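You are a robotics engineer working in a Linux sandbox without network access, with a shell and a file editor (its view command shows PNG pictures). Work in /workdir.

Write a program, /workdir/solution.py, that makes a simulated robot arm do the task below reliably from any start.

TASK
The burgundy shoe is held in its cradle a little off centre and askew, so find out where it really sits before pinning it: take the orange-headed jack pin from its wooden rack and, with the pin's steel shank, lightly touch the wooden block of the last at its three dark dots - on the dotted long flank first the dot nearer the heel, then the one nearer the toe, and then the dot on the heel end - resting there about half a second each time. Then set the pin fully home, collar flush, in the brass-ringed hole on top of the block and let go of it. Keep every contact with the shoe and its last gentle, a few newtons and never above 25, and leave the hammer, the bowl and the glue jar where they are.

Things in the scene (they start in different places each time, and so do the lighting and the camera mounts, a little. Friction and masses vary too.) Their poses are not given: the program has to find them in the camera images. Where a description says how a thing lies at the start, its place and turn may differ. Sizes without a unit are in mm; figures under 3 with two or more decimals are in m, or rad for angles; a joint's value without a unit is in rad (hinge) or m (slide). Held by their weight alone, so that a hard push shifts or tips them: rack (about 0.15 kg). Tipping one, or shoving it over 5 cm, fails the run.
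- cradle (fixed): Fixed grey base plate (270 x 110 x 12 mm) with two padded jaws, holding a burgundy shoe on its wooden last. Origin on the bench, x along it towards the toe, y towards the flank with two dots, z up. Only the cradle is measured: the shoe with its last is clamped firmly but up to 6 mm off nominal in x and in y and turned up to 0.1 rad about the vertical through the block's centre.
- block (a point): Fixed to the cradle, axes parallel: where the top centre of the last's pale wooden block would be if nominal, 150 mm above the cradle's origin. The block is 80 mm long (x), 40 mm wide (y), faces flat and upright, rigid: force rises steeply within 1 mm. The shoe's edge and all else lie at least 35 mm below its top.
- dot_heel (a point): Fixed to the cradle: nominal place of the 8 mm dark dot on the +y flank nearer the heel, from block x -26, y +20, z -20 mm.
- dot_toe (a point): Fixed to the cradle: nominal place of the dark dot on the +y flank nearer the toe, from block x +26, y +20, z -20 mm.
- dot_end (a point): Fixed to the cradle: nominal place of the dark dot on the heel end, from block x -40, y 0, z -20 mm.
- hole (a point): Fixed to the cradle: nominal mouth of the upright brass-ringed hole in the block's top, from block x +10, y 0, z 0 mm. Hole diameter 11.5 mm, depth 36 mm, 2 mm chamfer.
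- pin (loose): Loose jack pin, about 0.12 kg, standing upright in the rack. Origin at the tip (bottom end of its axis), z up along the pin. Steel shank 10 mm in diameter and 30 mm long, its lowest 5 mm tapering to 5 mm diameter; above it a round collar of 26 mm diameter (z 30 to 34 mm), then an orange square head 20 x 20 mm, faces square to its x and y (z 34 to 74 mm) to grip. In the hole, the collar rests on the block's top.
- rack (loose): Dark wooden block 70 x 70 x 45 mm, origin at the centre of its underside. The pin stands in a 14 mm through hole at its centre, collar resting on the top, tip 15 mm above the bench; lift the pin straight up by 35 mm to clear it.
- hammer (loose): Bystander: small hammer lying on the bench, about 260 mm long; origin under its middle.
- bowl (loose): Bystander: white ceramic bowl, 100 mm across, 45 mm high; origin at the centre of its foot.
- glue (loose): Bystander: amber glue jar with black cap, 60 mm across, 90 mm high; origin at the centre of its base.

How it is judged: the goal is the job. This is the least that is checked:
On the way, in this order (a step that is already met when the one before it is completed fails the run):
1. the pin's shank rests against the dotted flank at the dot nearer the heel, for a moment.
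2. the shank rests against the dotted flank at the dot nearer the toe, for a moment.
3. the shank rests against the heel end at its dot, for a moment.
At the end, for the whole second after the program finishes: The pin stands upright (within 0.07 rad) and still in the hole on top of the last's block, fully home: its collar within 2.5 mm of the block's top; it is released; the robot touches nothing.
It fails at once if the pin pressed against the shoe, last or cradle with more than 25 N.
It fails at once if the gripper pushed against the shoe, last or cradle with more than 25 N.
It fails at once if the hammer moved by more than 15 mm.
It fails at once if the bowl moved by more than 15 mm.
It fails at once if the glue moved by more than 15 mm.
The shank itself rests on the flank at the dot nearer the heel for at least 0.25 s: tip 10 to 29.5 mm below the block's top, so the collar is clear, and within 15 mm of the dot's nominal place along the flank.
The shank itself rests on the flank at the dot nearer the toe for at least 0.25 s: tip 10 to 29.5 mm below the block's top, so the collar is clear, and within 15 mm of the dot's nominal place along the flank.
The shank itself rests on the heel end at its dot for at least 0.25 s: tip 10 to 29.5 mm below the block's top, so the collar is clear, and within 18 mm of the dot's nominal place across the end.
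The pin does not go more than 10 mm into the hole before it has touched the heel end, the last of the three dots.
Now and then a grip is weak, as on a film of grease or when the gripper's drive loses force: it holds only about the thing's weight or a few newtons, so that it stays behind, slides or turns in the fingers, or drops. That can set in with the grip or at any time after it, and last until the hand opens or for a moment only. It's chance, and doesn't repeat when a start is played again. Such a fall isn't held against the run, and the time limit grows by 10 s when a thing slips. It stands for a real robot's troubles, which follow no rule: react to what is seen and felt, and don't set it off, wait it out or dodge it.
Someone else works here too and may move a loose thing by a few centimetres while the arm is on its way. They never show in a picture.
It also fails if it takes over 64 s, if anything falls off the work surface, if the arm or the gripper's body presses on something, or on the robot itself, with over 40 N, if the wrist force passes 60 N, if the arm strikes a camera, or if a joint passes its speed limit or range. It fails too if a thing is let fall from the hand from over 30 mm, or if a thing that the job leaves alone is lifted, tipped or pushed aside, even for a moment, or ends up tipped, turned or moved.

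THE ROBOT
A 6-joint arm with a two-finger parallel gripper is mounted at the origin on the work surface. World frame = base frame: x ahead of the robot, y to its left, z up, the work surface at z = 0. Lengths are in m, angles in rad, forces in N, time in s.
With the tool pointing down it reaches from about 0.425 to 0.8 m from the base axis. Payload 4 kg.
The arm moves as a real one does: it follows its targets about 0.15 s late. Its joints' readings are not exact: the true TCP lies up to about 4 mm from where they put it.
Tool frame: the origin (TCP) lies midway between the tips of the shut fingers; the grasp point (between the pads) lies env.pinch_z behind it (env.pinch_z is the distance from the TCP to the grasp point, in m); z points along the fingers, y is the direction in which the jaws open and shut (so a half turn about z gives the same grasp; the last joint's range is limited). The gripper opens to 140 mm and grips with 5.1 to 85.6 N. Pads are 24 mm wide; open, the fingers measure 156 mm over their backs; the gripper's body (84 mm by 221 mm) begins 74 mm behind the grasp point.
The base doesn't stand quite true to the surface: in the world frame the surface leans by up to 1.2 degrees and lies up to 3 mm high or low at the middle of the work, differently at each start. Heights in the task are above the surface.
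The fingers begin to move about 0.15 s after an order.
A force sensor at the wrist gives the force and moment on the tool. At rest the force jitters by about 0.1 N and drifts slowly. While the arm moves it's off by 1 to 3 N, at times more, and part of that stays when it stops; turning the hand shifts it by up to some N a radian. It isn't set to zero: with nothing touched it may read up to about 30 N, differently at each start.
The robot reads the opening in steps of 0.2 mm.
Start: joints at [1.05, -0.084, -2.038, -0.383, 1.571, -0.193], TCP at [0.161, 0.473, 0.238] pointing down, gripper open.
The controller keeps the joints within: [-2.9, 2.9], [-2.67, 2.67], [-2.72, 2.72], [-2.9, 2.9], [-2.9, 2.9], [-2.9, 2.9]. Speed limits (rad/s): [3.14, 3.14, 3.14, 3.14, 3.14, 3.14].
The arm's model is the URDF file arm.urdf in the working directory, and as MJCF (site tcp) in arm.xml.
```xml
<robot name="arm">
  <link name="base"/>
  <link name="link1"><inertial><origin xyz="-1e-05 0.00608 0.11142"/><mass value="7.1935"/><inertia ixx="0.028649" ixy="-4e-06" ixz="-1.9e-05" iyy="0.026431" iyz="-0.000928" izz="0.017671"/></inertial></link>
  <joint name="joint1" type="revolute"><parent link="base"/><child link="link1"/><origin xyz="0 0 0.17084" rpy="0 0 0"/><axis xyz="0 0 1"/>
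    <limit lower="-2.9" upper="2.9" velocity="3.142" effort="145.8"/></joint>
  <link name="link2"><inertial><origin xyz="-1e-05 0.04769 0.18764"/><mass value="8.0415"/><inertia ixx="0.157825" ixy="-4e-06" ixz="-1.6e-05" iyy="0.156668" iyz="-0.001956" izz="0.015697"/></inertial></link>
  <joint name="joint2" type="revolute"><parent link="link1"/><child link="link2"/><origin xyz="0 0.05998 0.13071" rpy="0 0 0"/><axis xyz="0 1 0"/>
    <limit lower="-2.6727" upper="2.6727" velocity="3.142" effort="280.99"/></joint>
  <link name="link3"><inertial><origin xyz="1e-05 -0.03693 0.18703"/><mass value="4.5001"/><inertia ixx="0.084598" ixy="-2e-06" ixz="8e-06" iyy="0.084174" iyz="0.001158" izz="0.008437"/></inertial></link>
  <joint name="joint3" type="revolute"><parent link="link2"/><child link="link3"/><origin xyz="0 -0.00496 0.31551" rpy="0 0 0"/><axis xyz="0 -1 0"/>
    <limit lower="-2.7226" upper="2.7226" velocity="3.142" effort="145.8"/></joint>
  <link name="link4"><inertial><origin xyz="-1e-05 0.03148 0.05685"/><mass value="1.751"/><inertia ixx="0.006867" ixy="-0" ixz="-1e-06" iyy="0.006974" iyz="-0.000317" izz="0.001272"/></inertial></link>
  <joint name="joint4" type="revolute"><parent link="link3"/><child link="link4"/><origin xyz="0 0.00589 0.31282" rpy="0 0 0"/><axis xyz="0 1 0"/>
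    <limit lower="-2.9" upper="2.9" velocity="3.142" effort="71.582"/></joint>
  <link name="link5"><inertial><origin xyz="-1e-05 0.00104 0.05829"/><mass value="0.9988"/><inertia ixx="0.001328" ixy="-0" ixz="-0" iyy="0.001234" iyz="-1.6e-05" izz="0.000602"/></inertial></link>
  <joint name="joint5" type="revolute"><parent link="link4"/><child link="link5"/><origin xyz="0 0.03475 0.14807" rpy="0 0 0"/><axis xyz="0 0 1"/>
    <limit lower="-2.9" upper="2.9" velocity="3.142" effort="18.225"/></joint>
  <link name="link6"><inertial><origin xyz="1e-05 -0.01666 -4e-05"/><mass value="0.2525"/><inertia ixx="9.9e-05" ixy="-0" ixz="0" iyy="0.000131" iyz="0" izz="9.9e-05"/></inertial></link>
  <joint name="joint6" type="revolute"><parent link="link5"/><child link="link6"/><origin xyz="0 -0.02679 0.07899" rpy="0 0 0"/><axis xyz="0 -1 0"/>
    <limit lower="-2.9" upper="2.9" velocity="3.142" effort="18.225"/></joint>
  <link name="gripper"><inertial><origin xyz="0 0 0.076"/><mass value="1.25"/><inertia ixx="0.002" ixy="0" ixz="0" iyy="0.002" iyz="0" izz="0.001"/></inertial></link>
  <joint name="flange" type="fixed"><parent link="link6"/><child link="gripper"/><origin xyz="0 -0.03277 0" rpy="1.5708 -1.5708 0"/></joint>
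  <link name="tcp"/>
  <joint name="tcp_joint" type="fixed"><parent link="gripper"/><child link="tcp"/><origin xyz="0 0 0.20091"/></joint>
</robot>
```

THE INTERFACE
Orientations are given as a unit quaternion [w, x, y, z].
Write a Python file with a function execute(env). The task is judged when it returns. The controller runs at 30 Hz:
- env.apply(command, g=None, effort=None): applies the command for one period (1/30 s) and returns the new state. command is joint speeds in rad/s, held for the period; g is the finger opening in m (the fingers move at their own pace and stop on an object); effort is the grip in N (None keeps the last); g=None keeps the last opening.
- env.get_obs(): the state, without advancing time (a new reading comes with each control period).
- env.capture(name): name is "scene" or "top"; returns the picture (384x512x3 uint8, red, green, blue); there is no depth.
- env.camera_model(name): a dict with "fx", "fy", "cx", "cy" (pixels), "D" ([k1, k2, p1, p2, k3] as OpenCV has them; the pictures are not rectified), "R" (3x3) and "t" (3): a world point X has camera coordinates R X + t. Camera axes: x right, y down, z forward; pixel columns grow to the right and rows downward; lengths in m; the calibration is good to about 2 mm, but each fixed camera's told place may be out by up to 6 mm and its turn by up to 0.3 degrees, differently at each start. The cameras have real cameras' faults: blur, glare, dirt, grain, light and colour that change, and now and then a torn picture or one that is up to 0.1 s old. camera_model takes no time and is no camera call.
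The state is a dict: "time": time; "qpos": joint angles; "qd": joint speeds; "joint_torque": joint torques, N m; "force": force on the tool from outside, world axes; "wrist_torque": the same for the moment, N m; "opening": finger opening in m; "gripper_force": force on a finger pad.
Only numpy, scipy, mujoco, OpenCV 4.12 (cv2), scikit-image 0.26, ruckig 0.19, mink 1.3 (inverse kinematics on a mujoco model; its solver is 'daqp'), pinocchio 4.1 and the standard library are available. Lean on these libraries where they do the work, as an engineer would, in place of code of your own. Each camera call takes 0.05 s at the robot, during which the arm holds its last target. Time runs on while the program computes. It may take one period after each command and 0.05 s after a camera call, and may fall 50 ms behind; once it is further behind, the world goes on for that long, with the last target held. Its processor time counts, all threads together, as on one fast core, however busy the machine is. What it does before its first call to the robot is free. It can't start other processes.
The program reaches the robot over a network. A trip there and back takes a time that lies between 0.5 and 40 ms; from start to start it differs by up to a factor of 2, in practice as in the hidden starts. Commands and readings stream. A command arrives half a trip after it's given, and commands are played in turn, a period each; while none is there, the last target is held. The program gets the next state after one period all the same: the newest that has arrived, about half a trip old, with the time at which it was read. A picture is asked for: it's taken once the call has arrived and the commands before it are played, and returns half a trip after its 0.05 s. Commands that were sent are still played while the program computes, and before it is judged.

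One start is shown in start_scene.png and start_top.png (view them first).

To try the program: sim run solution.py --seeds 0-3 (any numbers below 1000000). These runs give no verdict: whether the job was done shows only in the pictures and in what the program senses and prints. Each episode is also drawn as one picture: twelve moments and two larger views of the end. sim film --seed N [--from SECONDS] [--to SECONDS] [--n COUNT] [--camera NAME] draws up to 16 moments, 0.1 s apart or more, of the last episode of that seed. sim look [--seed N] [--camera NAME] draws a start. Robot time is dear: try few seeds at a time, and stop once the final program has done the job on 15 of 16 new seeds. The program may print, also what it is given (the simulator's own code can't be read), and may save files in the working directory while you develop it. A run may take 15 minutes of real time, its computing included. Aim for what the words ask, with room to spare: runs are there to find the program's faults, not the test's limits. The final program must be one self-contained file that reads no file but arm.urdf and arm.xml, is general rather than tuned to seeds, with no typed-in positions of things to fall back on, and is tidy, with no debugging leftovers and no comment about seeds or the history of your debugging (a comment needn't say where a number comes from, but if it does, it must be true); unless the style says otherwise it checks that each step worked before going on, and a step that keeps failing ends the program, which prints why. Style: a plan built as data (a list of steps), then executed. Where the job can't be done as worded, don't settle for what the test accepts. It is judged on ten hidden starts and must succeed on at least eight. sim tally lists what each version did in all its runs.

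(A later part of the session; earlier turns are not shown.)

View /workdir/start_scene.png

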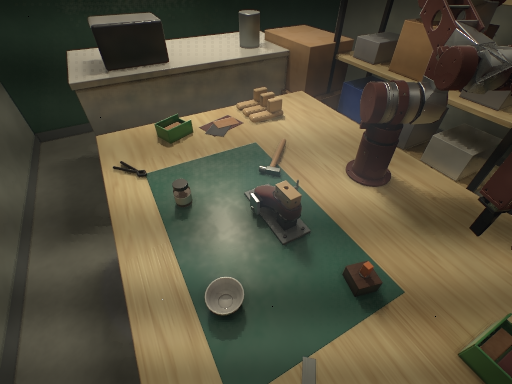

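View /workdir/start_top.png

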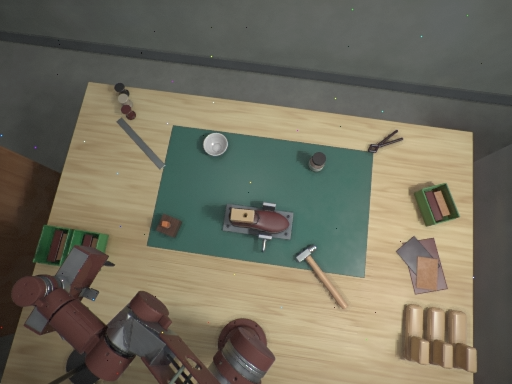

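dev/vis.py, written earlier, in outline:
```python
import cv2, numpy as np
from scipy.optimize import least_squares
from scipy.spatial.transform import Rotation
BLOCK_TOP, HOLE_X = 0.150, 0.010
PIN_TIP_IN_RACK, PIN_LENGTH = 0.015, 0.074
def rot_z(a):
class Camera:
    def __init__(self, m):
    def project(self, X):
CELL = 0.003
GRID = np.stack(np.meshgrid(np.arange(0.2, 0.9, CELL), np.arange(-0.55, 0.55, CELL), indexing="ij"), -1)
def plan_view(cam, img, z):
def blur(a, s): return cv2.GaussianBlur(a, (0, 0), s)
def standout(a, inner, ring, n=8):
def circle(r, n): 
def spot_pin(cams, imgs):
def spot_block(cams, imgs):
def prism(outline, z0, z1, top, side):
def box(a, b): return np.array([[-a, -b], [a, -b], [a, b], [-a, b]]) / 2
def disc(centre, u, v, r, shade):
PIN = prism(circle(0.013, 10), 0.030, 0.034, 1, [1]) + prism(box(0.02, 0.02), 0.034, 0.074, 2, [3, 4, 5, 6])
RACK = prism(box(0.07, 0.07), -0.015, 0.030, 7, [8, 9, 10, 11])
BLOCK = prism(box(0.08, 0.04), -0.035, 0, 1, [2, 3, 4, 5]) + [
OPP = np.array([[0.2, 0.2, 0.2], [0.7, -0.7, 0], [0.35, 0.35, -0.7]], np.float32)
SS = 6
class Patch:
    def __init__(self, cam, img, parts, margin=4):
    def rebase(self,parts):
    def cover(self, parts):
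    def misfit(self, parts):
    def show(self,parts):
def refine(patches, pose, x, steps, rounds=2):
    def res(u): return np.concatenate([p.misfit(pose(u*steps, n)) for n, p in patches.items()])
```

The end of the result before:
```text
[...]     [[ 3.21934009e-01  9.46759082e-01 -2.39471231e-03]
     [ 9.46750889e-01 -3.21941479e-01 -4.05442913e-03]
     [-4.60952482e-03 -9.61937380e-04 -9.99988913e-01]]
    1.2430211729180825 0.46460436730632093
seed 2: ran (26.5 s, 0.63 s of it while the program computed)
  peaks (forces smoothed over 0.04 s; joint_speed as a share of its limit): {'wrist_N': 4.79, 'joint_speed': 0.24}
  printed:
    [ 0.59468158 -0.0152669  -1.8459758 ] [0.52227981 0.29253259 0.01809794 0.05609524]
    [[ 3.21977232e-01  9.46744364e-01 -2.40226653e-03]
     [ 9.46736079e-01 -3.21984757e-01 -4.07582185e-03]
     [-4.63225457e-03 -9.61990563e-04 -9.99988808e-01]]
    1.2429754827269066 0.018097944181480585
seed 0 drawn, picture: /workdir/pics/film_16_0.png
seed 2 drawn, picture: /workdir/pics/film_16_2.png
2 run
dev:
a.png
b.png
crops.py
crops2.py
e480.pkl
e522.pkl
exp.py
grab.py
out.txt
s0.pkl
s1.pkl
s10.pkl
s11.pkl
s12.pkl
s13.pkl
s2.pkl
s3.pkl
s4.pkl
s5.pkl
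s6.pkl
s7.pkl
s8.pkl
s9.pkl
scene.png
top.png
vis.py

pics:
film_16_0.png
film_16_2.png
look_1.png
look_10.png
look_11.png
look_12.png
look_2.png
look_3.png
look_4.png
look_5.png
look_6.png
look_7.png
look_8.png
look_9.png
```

```bash
cd /workdir; cat > dev/plot.py <<'E'
import pickle,sys,cv2,numpy as np
def plot(L,out,t0=None,t1=None):
    L=[l for l in L if (t0 is None or l['time']>=t0) and (t1 is None or l['time']<=t1)]
    t=np.array([l['time'] for l in L]); W=1800;H=230
    F=np.array([l['force'] for l in L]);M=np.array([l['wrist_torque'] for l in L])
    rows=[('F',F-F[0]),('M',M-M[0]),('err mm',np.clip(np.array([l['at']-l['p'] for l in L])*1e3,-3,3)),('open mm, gripN',np.array([[min(l['opening']*1e3,70),l['gripper_force']] for l in L])),('pos',np.array([l['at']-L[0]['at'] for l in L])*1e3)]
    im=np.full((H*len(rows),W,3),255,np.uint8)
    X=((t-t[0])/(t[-1]-t[0])*(W-60)+55).astype(int)
    for r,(n,A) in enumerate(rows):
        lo,hi=A.min(),A.max()+1e-9; Y=lambda a:(r*H+H-8-(a-lo)/(hi-lo)*(H-25)).astype(int)
        for g in np.linspace(lo,hi,5):
            y=int(Y(np.array(g)));cv2.line(im,(55,y),(W,y),(220,220,220));cv2.putText(im,'%.2f'%g,(0,y),0,.4,(0,0,0))
        for k in range(A.shape[1]): cv2.polylines(im,[np.c_[X,Y(A[:,k])].astype(np.int32)],False,[(0,0,220),(0,150,0),(220,0,0)][k],1,cv2.LINE_AA)
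        cv2.putText(im,n,(60,r*H+14),0,.5,(0,0,0))
    j=0
    for i in range(1,len(L)):
        if L[i]['tag']!=L[i-1]['tag']:
            j+=1;cv2.line(im,(X[i],0),(X[i],len(im)),(170,170,170));cv2.putText(im,'%s %.1f'%(L[i]['tag'],t[i]),(X[i],H*4+30+j%8*14),0,.4,(0,0,0))
    cv2.imwrite(out,im)
if __name__=='__main__':
    plot(pickle.load(open(sys.argv[1],'rb'))['log'],sys.argv[2],*map(float,sys.argv[3:]))
E
python dev/plot.py dev/e480.pkl dev/a.png; python dev/plot.py dev/e522.pkl dev/b.png
python - <<'E'
import pickle,cv2,numpy as np,sys
sys.path.insert(0,'dev');from vis import *
T=[]
for f in('e480','e522'):
    d=pickle.load(open(f'dev/{f}.pkl','rb'))
    for n in('scene','top'):
        c=Camera(d['cam'][n]);r=[]
        for tag,p,R,im in d['pics']:
            u,v=c.project(p).astype(int);r.append(cv2.resize(im[n][v-40:v+40,u-40:u+40,::-1],(250,250),interpolation=cv2.INTER_CUBIC))
        T.append(np.hstack(r))
cv2.imwrite('dev/c.png',np.vstack(T))
E
```

View /workdir/dev/a.png

View /workdir/dev/b.png

View /workdir/dev/c.png

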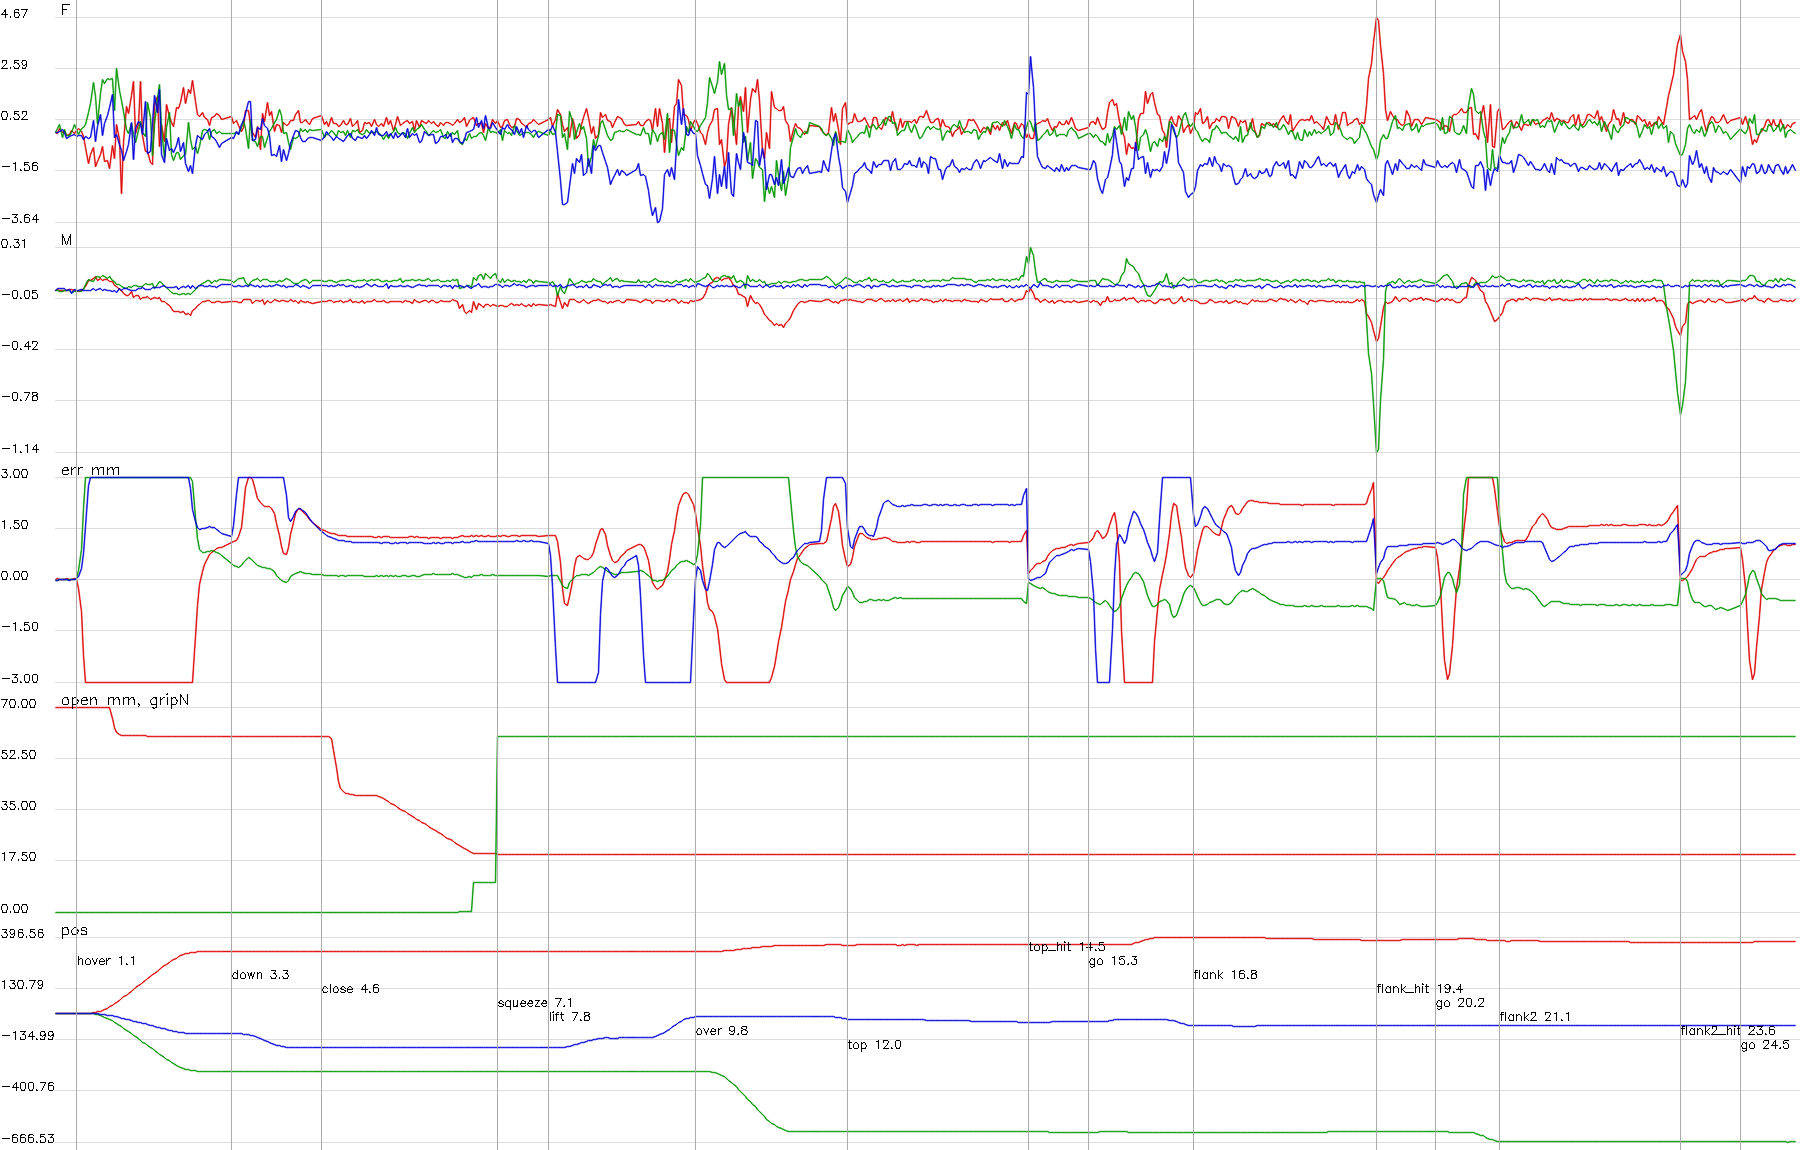

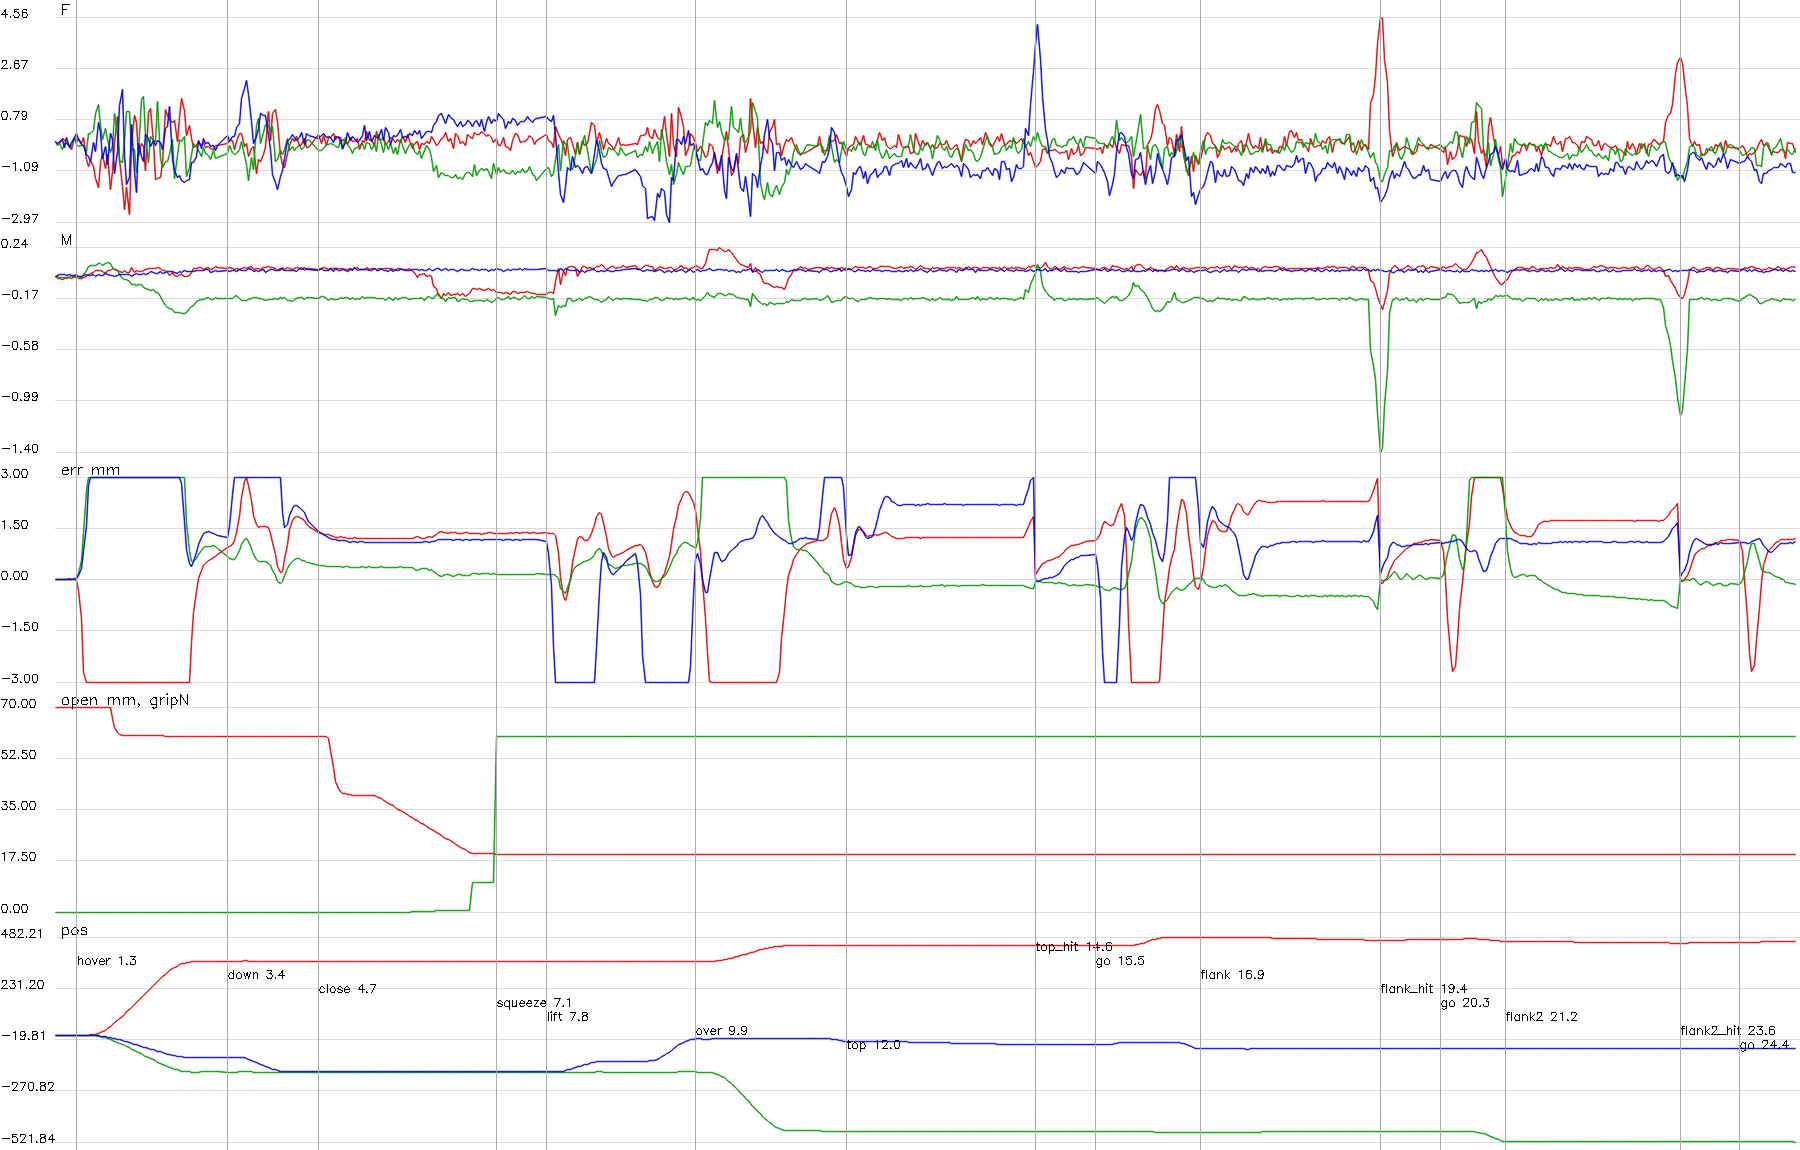

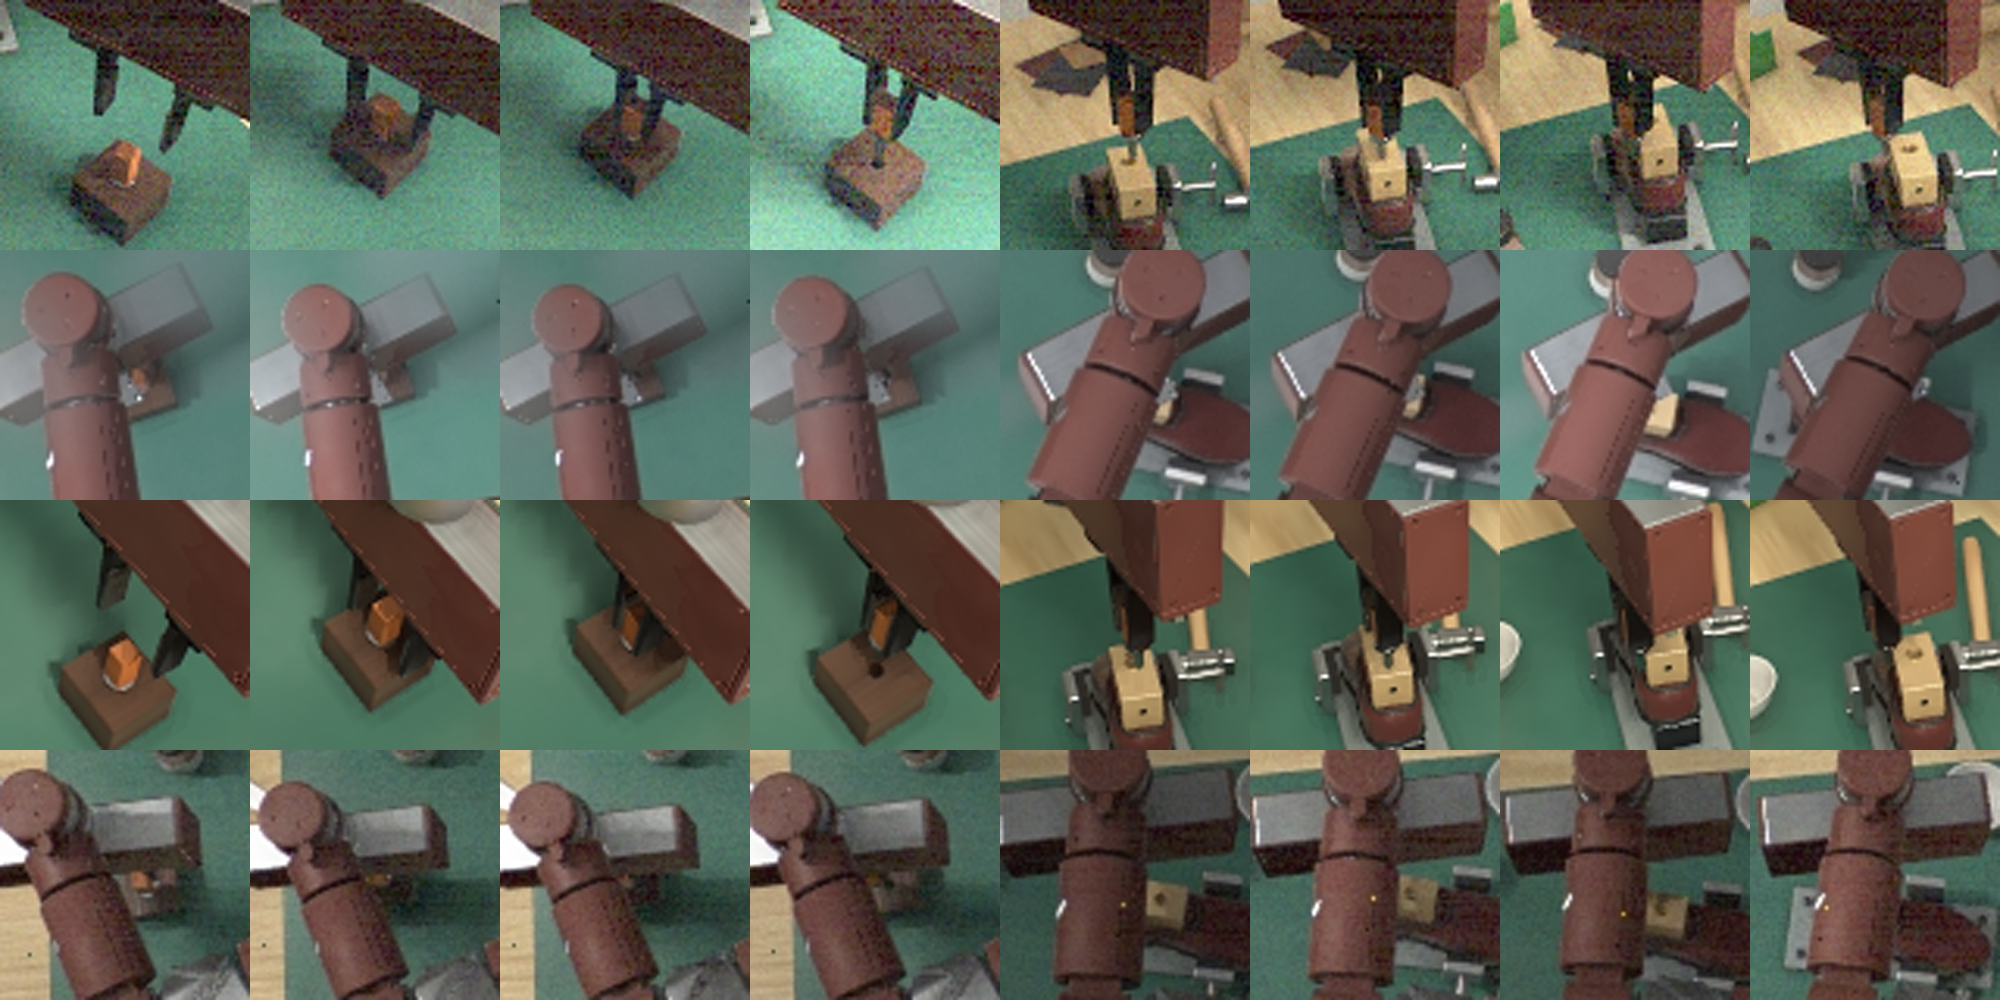

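```bash
cd /workdir; python - <<'E'
import pickle,numpy as np
np.set_printoptions(precision=2,suppress=True,linewidth=200)
for f in('e480','e522'):
    L=pickle.load(open(f'dev/{f}.pkl','rb'))['log']
    print(f)
    for t in('rest','close','squeeze','flank_hit'):
        l=[l for l in L if l['tag']==t][-1 if t!='close' else 15]; print(t,(l['qpos']-l['qc'])*1e3)
    C=[l for l in L if l['tag']=='close']
    for l in C[:12]+C[38:66:1]: print('%.2f g %.1f o %.1f gf %.2f'%(l['time'],l['g']*1e3,l['opening']*1e3,l['gripper_force']),l['force']-C[20]['force'],(l['wrist_torque']-C[20]['wrist_torque'])/.2)
    for tag in('top_hit','flank_hit'):
      i=[l['tag'] for l in L].index(tag);r=L[i-12]
      for l in L[i-10:i+8]: print(l['tag'],'%.2f'%l['time'],(l['p']-r['p'])*1e3,(l['at']-r['at'])*1e3,l['force']-r['force'],(l['wrist_torque']-r['wrist_torque'])/.25)
E
```

```text
e480
rest [-0.03 -0.    0.02  0.   -0.05 -0.02]
close [-0.17 -0.02  0.03 -4.71 -0.02  0.06]
squeeze [-0.12 -0.01  0.02 -4.79 -0.12  0.07]
flank_hit [-0.37 -0.07 -0.15 -4.72 -0.46 -0.16]
4.59 g 40.0 o 59.9 gf 0.00 [ 0.29  0.16 -0.24] [ 0.01  0.02 -0.  ]
4.62 g 40.0 o 59.9 gf 0.00 [-0.08 -0.14 -0.1 ] [ 0.01 -0.01 -0.  ]
4.66 g 40.0 o 59.9 gf 0.00 [ 0.05 -0.05  0.1 ] [ 0.01 -0.01  0.  ]
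4.69 g 40.0 o 59.9 gf 0.00 [-0.13 -0.03 -0.01] [ 0.05 -0.   -0.03]
4.72 g 40.0 o 59.2 gf 0.00 [ 0.21  0.13 -0.13] [0.04 0.01 0.03]
4.76 g 40.0 o 55.1 gf 0.00 [-0.01  0.03 -0.24] [-0.03 -0.01 -0.01]
4.79 g 40.0 o 49.5 gf 0.00 [-0.04 -0.1  -0.08] [-0.01 -0.06 -0.  ]
4.83 g 40.0 o 44.7 gf 0.00 [-0.16  0.11 -0.19] [ 0.   -0.01  0.04]
4.86 g 40.0 o 42.3 gf 0.00 [-0.11  0.04 -0.22] [ 0.03 -0.01  0.01]
4.89 g 40.0 o 41.2 gf 0.00 [ 0.11  0.09 -0.28] [-0.04  0.    0.05]
4.92 g 40.0 o 40.6 gf 0.00 [-0.08 -0.07 -0.16] [ 0.02  0.02 -0.02]
4.96 g 40.0 o 40.4 gf 0.00 [-0.05  0.12 -0.07] [-0.02  0.05 -0.02]
5.86 g 30.0 o 32.8 gf 0.00 [0.06 0.24 0.03] [-0.06  0.04 -0.06]
5.89 g 29.5 o 32.1 gf 0.00 [-0.29  0.03 -0.03] [ 0.07  0.02 -0.03]
5.92 g 29.0 o 31.7 gf 0.00 [0.11 0.15 0.02] [-0.    0.01  0.  ]
5.96 g 28.5 o 31.2 gf 0.00 [-0.2   0.25 -0.32] [-0.02  0.04  0.03]
5.99 g 28.0 o 30.6 gf 0.00 [ 0.12  0.39 -0.29] [-0.01 -0.01  0.03]
6.03 g 27.5 o 30.2 gf 0.00 [0.02 0.16 0.11] [0.03 0.   0.01]
6.06 g 27.0 o 29.7 gf 0.00 [-0.    0.09  0.03] [ 0.05  0.04 -0.02]
6.09 g 26.5 o 29.3 gf 0.00 [ 0.1  -0.07 -0.04] [-0.03  0.07 -0.01]
6.12 g 26.0 o 28.6 gf 0.00 [-0.03  0.06  0.01] [ 0.03 -0.03 -0.  ]
6.16 g 25.5 o 28.2 gf 0.00 [ 0.04  0.15 -0.02] [ 0.04  0.01 -0.  ]
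6.19 g 25.0 o 27.8 gf 0.00 [-0.08  0.05 -0.36] [-0.03  0.02 -0.  ]
6.22 g 24.5 o 27.1 gf 0.00 [-0.15  0.07 -0.29] [-0.02  0.06  0.01]
6.26 g 24.0 o 26.7 gf 0.00 [-0.    0.15 -0.07] [ 0.03 -0.03 -0.05]
6.29 g 23.5 o 26.3 gf 0.00 [-0.1  -0.17 -0.08] [ 0.   -0.03  0.02]
6.33 g 23.0 o 25.6 gf 0.00 [ 0.01 -0.19  0.  ] [ 0.01 -0.04 -0.01]
6.36 g 22.5 o 25.2 gf 0.00 [ 0.03  0.08 -0.19] [ 0.01  0.   -0.04]
6.39 g 22.0 o 24.7 gf 0.00 [-0.01 -0.13  0.04] [ 0.02 -0.04 -0.01]
6.42 g 21.5 o 24.3 gf 0.00 [-0.11  0.03 -0.32] [ 0.06  0.04 -0.08]
6.46 g 21.0 o 23.7 gf 0.00 [-0.04 -0.02 -0.17] [0.03 0.02 0.02]
6.49 g 20.5 o 23.2 gf 0.00 [ 0.12  0.11 -0.18] [ 0.01  0.03 -0.01]
6.53 g 20.0 o 22.8 gf 0.14 [ 0.01 -0.36 -0.3 ] [-0.25 -0.26  0.01]
6.56 g 19.5 o 22.1 gf 0.11 [ 0.1  -0.46 -0.39] [-0.09 -0.23 -0.04]
6.59 g 19.0 o 21.7 gf 0.13 [ 0.21 -0.21 -0.22] [-0.35 -0.24 -0.06]
6.62 g 18.5 o 21.3 gf 0.20 [-0.13 -0.26  0.09] [-0.43 -0.15  0.02]
6.66 g 18.0 o 20.6 gf 0.16 [0.11 0.02 0.1 ] [-0.3  -0.18 -0.05]
6.69 g 17.5 o 20.2 gf 0.19 [ 0.18 -0.19  0.14] [-0.38 -0.23 -0.09]
6.72 g 17.0 o 20.0 gf 9.96 [ 0.21 -0.13  0.19] [-0.01  0.12 -0.02]
6.76 g 16.5 o 20.0 gf 9.96 [-0.09 -0.11  0.68] [-0.28  0.01  0.02]
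top 14.17 [ 0.    0.   -0.53] [ 0.   -0.01 -0.53] [ 0.19  0.12 -0.28] [-0.06 -0.01  0.04]
top 14.20 [ 0.   0.  -0.8] [ 0.   -0.02 -0.79] [ 0.39 -0.1  -0.53] [-0.08  0.   -0.01]
top 14.23 [ 0.    0.   -1.07] [-0.01 -0.01 -1.08] [ 0.12 -0.3  -0.38] [-0.03 -0.04  0.02]
top 14.27 [ 0.    0.   -1.33] [ 0.   -0.   -1.33] [-0.14 -0.61 -0.42] [ 0.02 -0.   -0.02]
top 14.30 [ 0.   0.  -1.6] [-0.01 -0.   -1.61] [ 0.33 -0.02 -0.44] [-0.06  0.   -0.02]
top 14.33 [ 0.    0.   -1.87] [-0.01 -0.01 -1.86] [ 0.29 -0.22 -0.44] [-0.02  0.03  0.04]
top 14.37 [ 0.    0.   -2.13] [-0.   -0.01 -2.13] [ 0.04 -0.22 -0.44] [-0.01 -0.02 -0.01]
top 14.40 [ 0.   0.  -2.4] [ 0.01 -0.01 -2.38] [ 0.28 -0.51 -0.13] [0.   0.14 0.04]
top 14.43 [ 0.    0.   -2.67] [ 0.17 -0.1  -2.4 ] [ 0.21 -0.61 -0.17] [0.01 0.09 0.02]
top 14.47 [ 0.    0.   -2.93] [ 0.32 -0.15 -2.44] [-0.26 -0.15  2.45] [0.25 0.67 0.06]
top_hit 14.50 [ 1.43 -0.7  -0.26] [ 0.5  -0.24 -2.42] [-0.13  0.11  2.38] [0.19 0.47 0.02]
top_hit 14.53 [ 1.43 -0.7  -0.26] [ 0.6  -0.28 -2.46] [-0.3   0.08  3.9 ] [ 0.31  0.93 -0.04]
top_hit 14.57 [ 1.43 -0.7  -0.26] [ 0.68 -0.34 -2.45] [-0.34 -0.33  2.66] [0.15 0.69 0.07]
top_hit 14.60 [ 1.43 -0.7  -0.26] [ 0.77 -0.37 -2.4 ] [0.22 0.03 1.  ] [0.   0.24 0.04]
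top_hit 14.63 [ 1.43 -0.7  -0.26] [ 0.79 -0.39 -2.38] [ 0.29 -0.69 -0.14] [ 0.03 -0.08 -0.01]
top_hit 14.67 [ 1.43 -0.7  -0.26] [ 0.79 -0.41 -2.38] [ 0.33 -0.62 -0.44] [-0.09 -0.03  0.11]
top_hit 14.70 [ 1.43 -0.7  -0.26] [ 0.84 -0.39 -2.33] [ 0.41 -0.46 -0.59] [-0.04  0.    0.03]
top_hit 14.73 [ 1.43 -0.7  -0.26] [ 0.89 -0.44 -2.25] [ 0.37 -0.37 -0.64] [-0.02  0.03  0.04]
flank 19.04 [-0.52  0.12  0.  ] [-0.53  0.12 -0.01] [0.14 0.03 0.1 ] [-0.04 -0.03 -0.07]
flank 19.07 [-0.78  0.18  0.  ] [-0.79  0.17  0.01] [ 0.26 -0.18  0.04] [ 0.01 -0.03 -0.03]
flank 19.11 [-1.04  0.23  0.  ] [-1.05  0.24 -0.01] [ 0.31 -0.02  0.41] [ 0.06 -0.05 -0.05]
flank 19.14 [-1.3   0.29  0.  ] [-1.31  0.28  0.01] [0.05 0.07 0.16] [-0.01 -0.02 -0.02]
flank 19.18 [-1.56  0.35  0.  ] [-1.56  0.34  0.01] [0.16 0.6  0.33] [ 0.05 -0.03 -0.01]
flank 19.21 [-1.82  0.41  0.  ] [-1.83  0.4   0.01] [0.09 0.36 0.2 ] [ 0.   -0.05 -0.02]
flank 19.24 [-2.08  0.47  0.  ] [-2.05  0.45  0.02] [ 0.82  0.24 -0.18] [-0.35 -1.09 -0.01]
flank 19.27 [-2.34  0.53  0.  ] [-2.11  0.5   0.19] [ 1.92  0.04 -0.31] [-0.43 -2.03 -0.01]
flank 19.31 [-2.6   0.58  0.  ] [-2.16  0.5   0.45] [ 2.53 -0.29 -0.41] [-0.59 -2.61 -0.04]
flank 19.34 [-2.86  0.64  0.  ] [-2.21  0.5   0.69] [ 3.4  -0.41 -0.84] [-0.81 -3.44 -0.03]
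flank_hit 19.38 [-0.01 -0.28  1.79] [-2.28  0.54  0.87] [ 4.42 -0.84 -1.14] [-1.13 -4.82  0.01]
flank_hit 19.41 [-0.01 -0.28  1.79] [-2.32  0.54  1.05] [ 4.29 -0.63 -0.86] [-1.05 -4.73 -0.05]
flank_hit 19.44 [-0.01 -0.28  1.79] [-2.23  0.53  1.17] [ 3.26 -0.05 -0.63] [-0.71 -3.36 -0.01]
flank_hit 19.48 [-0.01 -0.28  1.79] [-2.16  0.47  1.3 ] [ 2.11  0.18 -0.87] [-0.18 -2.22 -0.03]
flank_hit 19.51 [-0.01 -0.28  1.79] [-2.08  0.21  1.52] [0.66 0.03 0.4 ] [-0.   -0.31  0.01]
flank_hit 19.54 [-0.01 -0.28  1.79] [-1.96 -0.01  1.64] [0.22 0.01 0.58] [-0.06 -0.06 -0.01]
flank_hit 19.57 [-0.01 -0.28  1.79] [-1.83 -0.06  1.66] [0.6  0.44 0.24] [-0.03 -0.03  0.03]
flank_hit 19.61 [-0.01 -0.28  1.79] [-1.74 -0.05  1.65] [ 0.43  0.73 -0.01] [-0.   -0.03 -0.05]
e522
rest [ 0.02 -0.02  0.   -0.02 -0.04  0.01]
close [-0.12 -0.02  0.05 -4.73 -0.04  0.02]
squeeze [-0.26 -0.07  0.08 -4.8  -0.62 -0.01]
flank_hit [ 0.42 -0.08 -0.14 -4.72 -0.13  0.12]
4.65 g 40.0 o 59.9 gf 0.00 [-0.1  -0.29  0.09] [-0.1  -0.04 -0.06]
4.68 g 40.0 o 59.9 gf 0.00 [-0.43 -0.3   0.21] [-0.06  0.05  0.02]
4.72 g 40.0 o 59.9 gf 0.00 [-0.14 -0.22  0.27] [-0.01  0.06 -0.04]
4.75 g 40.0 o 59.9 gf 0.00 [-0.52 -0.06  0.12] [-0.06 -0.01 -0.04]
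4.78 g 40.0 o 59.2 gf 0.00 [-0.23 -0.07  0.18] [-0.07 -0.12 -0.06]
4.82 g 40.0 o 55.1 gf 0.00 [-0.22 -0.03  0.12] [-0.06 -0.05  0.02]
4.85 g 40.0 o 49.5 gf 0.00 [-0.08 -0.08 -0.05] [-0.04 -0.08 -0.08]
4.88 g 40.0 o 44.7 gf 0.00 [-0.28 -0.16  0.18] [-0.04 -0.07  0.01]
4.92 g 40.0 o 42.3 gf 0.00 [-0.17 -0.17  0.14] [-0.05 -0.05 -0.06]
4.95 g 40.0 o 41.2 gf 0.00 [-0.45  0.07  0.11] [-0.04  0.   -0.04]
4.98 g 40.0 o 40.6 gf 0.00 [-0.29 -0.26 -0.28] [-0.03 -0.04 -0.  ]
5.02 g 40.0 o 40.4 gf 0.00 [-0.38  0.18 -0.06] [-0.07  0.02 -0.04]
5.92 g 30.0 o 32.8 gf 0.00 [-0.33 -0.08  0.27] [-0.06 -0.06 -0.05]
5.95 g 29.5 o 32.1 gf 0.13 [-0.63 -0.03  0.22] [-0.17 -0.02 -0.01]
5.98 g 29.0 o 31.7 gf 0.12 [-0.44 -0.32  0.4 ] [-0.22 -0.05  0.01]
6.02 g 28.5 o 31.2 gf 0.14 [-0.36 -0.45  0.25] [-0.41 -0.03 -0.02]
6.05 g 28.0 o 30.6 gf 0.13 [-0.65 -0.28  0.38] [-0.29 -0.03 -0.05]
6.08 g 27.5 o 30.2 gf 0.13 [-0.45 -0.58  0.09] [-0.3   0.   -0.01]
6.12 g 27.0 o 29.7 gf 0.14 [-0.47 -0.31  0.25] [-0.25 -0.1  -0.04]
6.15 g 26.5 o 29.3 gf 0.14 [-0.37 -0.09  0.34] [-0.36  0.01 -0.07]
6.18 g 26.0 o 28.6 gf 0.15 [-0.42 -0.27  0.33] [-0.33  0.04  0.01]
6.22 g 25.5 o 28.2 gf 0.15 [-0.17 -0.53  0.3 ] [-0.37 -0.04 -0.05]
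6.25 g 25.0 o 27.8 gf 0.33 [-0.3  -1.08  0.56] [-0.77 -0.03 -0.06]
6.28 g 24.5 o 27.1 gf 0.38 [-0.51 -0.85  0.7 ] [-0.85  0.15  0.03]
6.32 g 24.0 o 26.7 gf 0.49 [-0.42 -1.3   0.93] [-1.11  0.19  0.01]
6.35 g 23.5 o 26.3 gf 0.47 [-0.25 -1.1   1.  ] [-1.27 -0.04 -0.03]
6.38 g 23.0 o 25.6 gf 0.46 [-0.23 -1.18  0.82] [-1.05 -0.04 -0.02]
6.42 g 22.5 o 25.2 gf 0.45 [-0.04 -1.22  0.63] [-1.11 -0.13  0.02]
6.45 g 22.0 o 24.7 gf 0.45 [-0.35 -1.2   0.99] [-1.02  0.01 -0.05]
6.48 g 21.5 o 24.3 gf 0.46 [-0.26 -1.29  0.85] [-1.13 -0.01 -0.  ]
6.52 g 21.0 o 23.7 gf 0.46 [-0.61 -1.28  0.78] [-1.1  -0.   -0.02]
6.55 g 20.5 o 23.2 gf 0.46 [-0.08 -1.18  0.65] [-1.08  0.01 -0.05]
6.58 g 20.0 o 22.8 gf 0.45 [-0.14 -1.31  0.52] [-1.04 -0.14 -0.1 ]
6.62 g 19.5 o 22.1 gf 0.46 [-0.42 -1.29  0.72] [-1.13 -0.09 -0.03]
6.65 g 19.0 o 21.7 gf 0.46 [-0.35 -1.36  0.55] [-1.05 -0.03 -0.02]
6.68 g 18.5 o 21.3 gf 0.46 [-0.5  -1.12  0.61] [-1.16 -0.08 -0.03]
6.72 g 18.0 o 20.6 gf 0.46 [-0.09 -1.1   0.74] [-1.08 -0.06 -0.04]
6.75 g 17.5 o 20.2 gf 0.46 [-0.2  -1.09  0.73] [-1.06 -0.14 -0.04]
6.78 g 17.0 o 20.0 gf 10.00 [-0.26 -1.26  0.54] [-0.85 -0.14  0.04]
6.82 g 16.5 o 20.0 gf 10.00 [-0.03 -0.81  0.66] [-0.87 -0.09 -0.03]
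top 14.29 [ 0.    0.   -0.53] [-0.   -0.01 -0.55] [ 0.11  0.09 -0.44] [ 0.04 -0.01 -0.02]
top 14.32 [ 0.   0.  -0.8] [-0.01 -0.   -0.82] [ 0.19  0.49 -0.3 ] [ 0.01 -0.06 -0.05]
top 14.36 [ 0.    0.   -1.07] [-0.01 -0.   -1.09] [0.02 0.   0.2 ] [ 0.04 -0.01  0.01]
top 14.39 [ 0.    0.   -1.33] [-0.   -0.   -1.33] [ 0.12 -0.11  0.02] [ 0.03 -0.01 -0.03]
top 14.43 [ 0.   0.  -1.6] [-0.01  0.   -1.62] [0.22 0.03 0.03] [ 0.01  0.04 -0.02]
top 14.46 [ 0.    0.   -1.87] [-0.   -0.01 -1.86] [0.03 0.45 0.09] [ 0.01 -0.03 -0.01]
top 14.49 [ 0.    0.   -2.13] [ 0.13 -0.03 -1.95] [0.01 0.13 1.49] [-0.01  0.29 -0.05]
top 14.53 [ 0.   0.  -2.4] [ 0.31 -0.05 -1.93] [-0.41  0.33  1.23] [ 0.09  0.22 -0.03]
top 14.56 [ 0.    0.   -2.67] [ 0.46 -0.08 -1.97] [-0.3   0.15  2.4 ] [0.05 0.46 0.02]
top 14.59 [ 0.    0.   -2.93] [ 0.62 -0.09 -1.97] [-0.64  0.5   3.61] [ 0.11  0.67 -0.05]
top_hit 14.62 [ 1.85 -0.27  0.23] [ 0.77 -0.13 -1.98] [-0.83  0.33  4.59] [ 0.06  0.83 -0.01]
top_hit 14.66 [ 1.85 -0.27  0.23] [ 0.87 -0.14 -2.02] [-0.78  0.68  5.33] [0.08 1.11 0.01]
top_hit 14.69 [ 1.85 -0.27  0.23] [ 0.99 -0.15 -2.  ] [-0.64  0.3   4.04] [ 0.01  0.88 -0.04]
top_hit 14.72 [ 1.85 -0.27  0.23] [ 1.1  -0.17 -1.95] [-0.17  0.16  2.69] [ 0.07  0.44 -0.03]
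top_hit 14.76 [ 1.85 -0.27  0.23] [ 1.12 -0.18 -1.95] [-0.16  0.15  1.46] [0.2  0.22 0.06]
top_hit 14.79 [ 1.85 -0.27  0.23] [ 1.17 -0.18 -1.93] [-0.32 -0.09  1.06] [ 0.07  0.16 -0.06]
top_hit 14.82 [ 1.85 -0.27  0.23] [ 1.19 -0.18 -1.91] [-0.22  0.07  0.46] [ 0.01  0.08 -0.02]
top_hit 14.86 [ 1.85 -0.27  0.23] [ 1.21 -0.18 -1.91] [-0.21  0.42  0.22] [-0.02  0.03 -0.01]
flank 19.09 [-0.51  0.14  0.  ] [-0.51  0.15  0.  ] [ 0.15 -0.33 -0.03] [-0.05 -0.06 -0.02]
flank 19.12 [-0.77  0.22  0.  ] [-0.76  0.22  0.01] [ 0.36 -0.12  0.3 ] [-0.03 -0.04 -0.02]
flank 19.16 [-1.03  0.29  0.  ] [-1.03  0.3  -0.01] [0.02 0.23 0.14] [-0.02 -0.01 -0.02]
flank 19.19 [-1.28  0.36  0.  ] [-1.27  0.36  0.02] [0.18 0.01 0.18] [-0.02 -0.03  0.03]
flank 19.23 [-1.54  0.43  0.  ] [-1.54  0.44  0.01] [0.21 0.01 0.38] [-0.04 -0.02 -0.05]
flank 19.26 [-1.8   0.51  0.  ] [-1.8   0.51 -0.  ] [ 0.05 -0.26  0.27] [-0.11 -0.05 -0.  ]
flank 19.29 [-2.05  0.58  0.  ] [-1.95  0.53  0.08] [ 1.74 -0.43 -0.22] [-0.43 -1.66 -0.05]
flank 19.32 [-2.31  0.65  0.  ] [-2.   0.5  0.3] [ 2.06 -0.27 -0.07] [-0.51 -2.15 -0.02]
flank 19.36 [-2.57  0.72  0.  ] [-2.07  0.44  0.55] [ 2.76 -0.65 -0.46] [-0.68 -2.61 -0.02]
flank 19.39 [-2.82  0.8   0.  ] [-2.15  0.42  0.77] [ 3.93 -0.75 -0.42] [-0.96 -3.69  0.01]
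flank_hit 19.43 [ 0.13 -0.07  1.87] [-2.25  0.4   0.94] [ 4.91 -1.28 -1.  ] [-1.21 -4.93 -0.03]
flank_hit 19.46 [ 0.13 -0.07  1.87] [-2.28  0.38  1.12] [ 4.84 -1.31 -0.88] [-1.38 -4.83 -0.03]
flank_hit 19.49 [ 0.13 -0.07  1.87] [-2.18  0.38  1.27] [ 3.36 -1.06 -0.77] [-1.15 -3.44 -0.06]
flank_hit 19.52 [ 0.13 -0.07  1.87] [-2.09  0.43  1.42] [ 2.48 -0.8  -0.48] [-0.76 -2.33 -0.08]
flank_hit 19.56 [ 0.13 -0.07  1.87] [-1.88  0.48  1.71] [ 0.74 -0.2  -0.1 ] [-0.22 -0.47 -0.02]
flank_hit 19.59 [ 0.13 -0.07  1.87] [-1.72  0.61  1.83] [-0.23 -0.23  0.18] [-0.01 -0.04 -0.08]
flank_hit 19.62 [ 0.13 -0.07  1.87] [-1.6   0.67  1.84] [-0.03 -0.02 -0.11] [ 0.04 -0.03 -0.11]
flank_hit 19.66 [ 0.13 -0.07  1.87] [-1.53  0.59  1.78] [0.3  0.04 0.1 ] [-0.01  0.02 -0.04]
```

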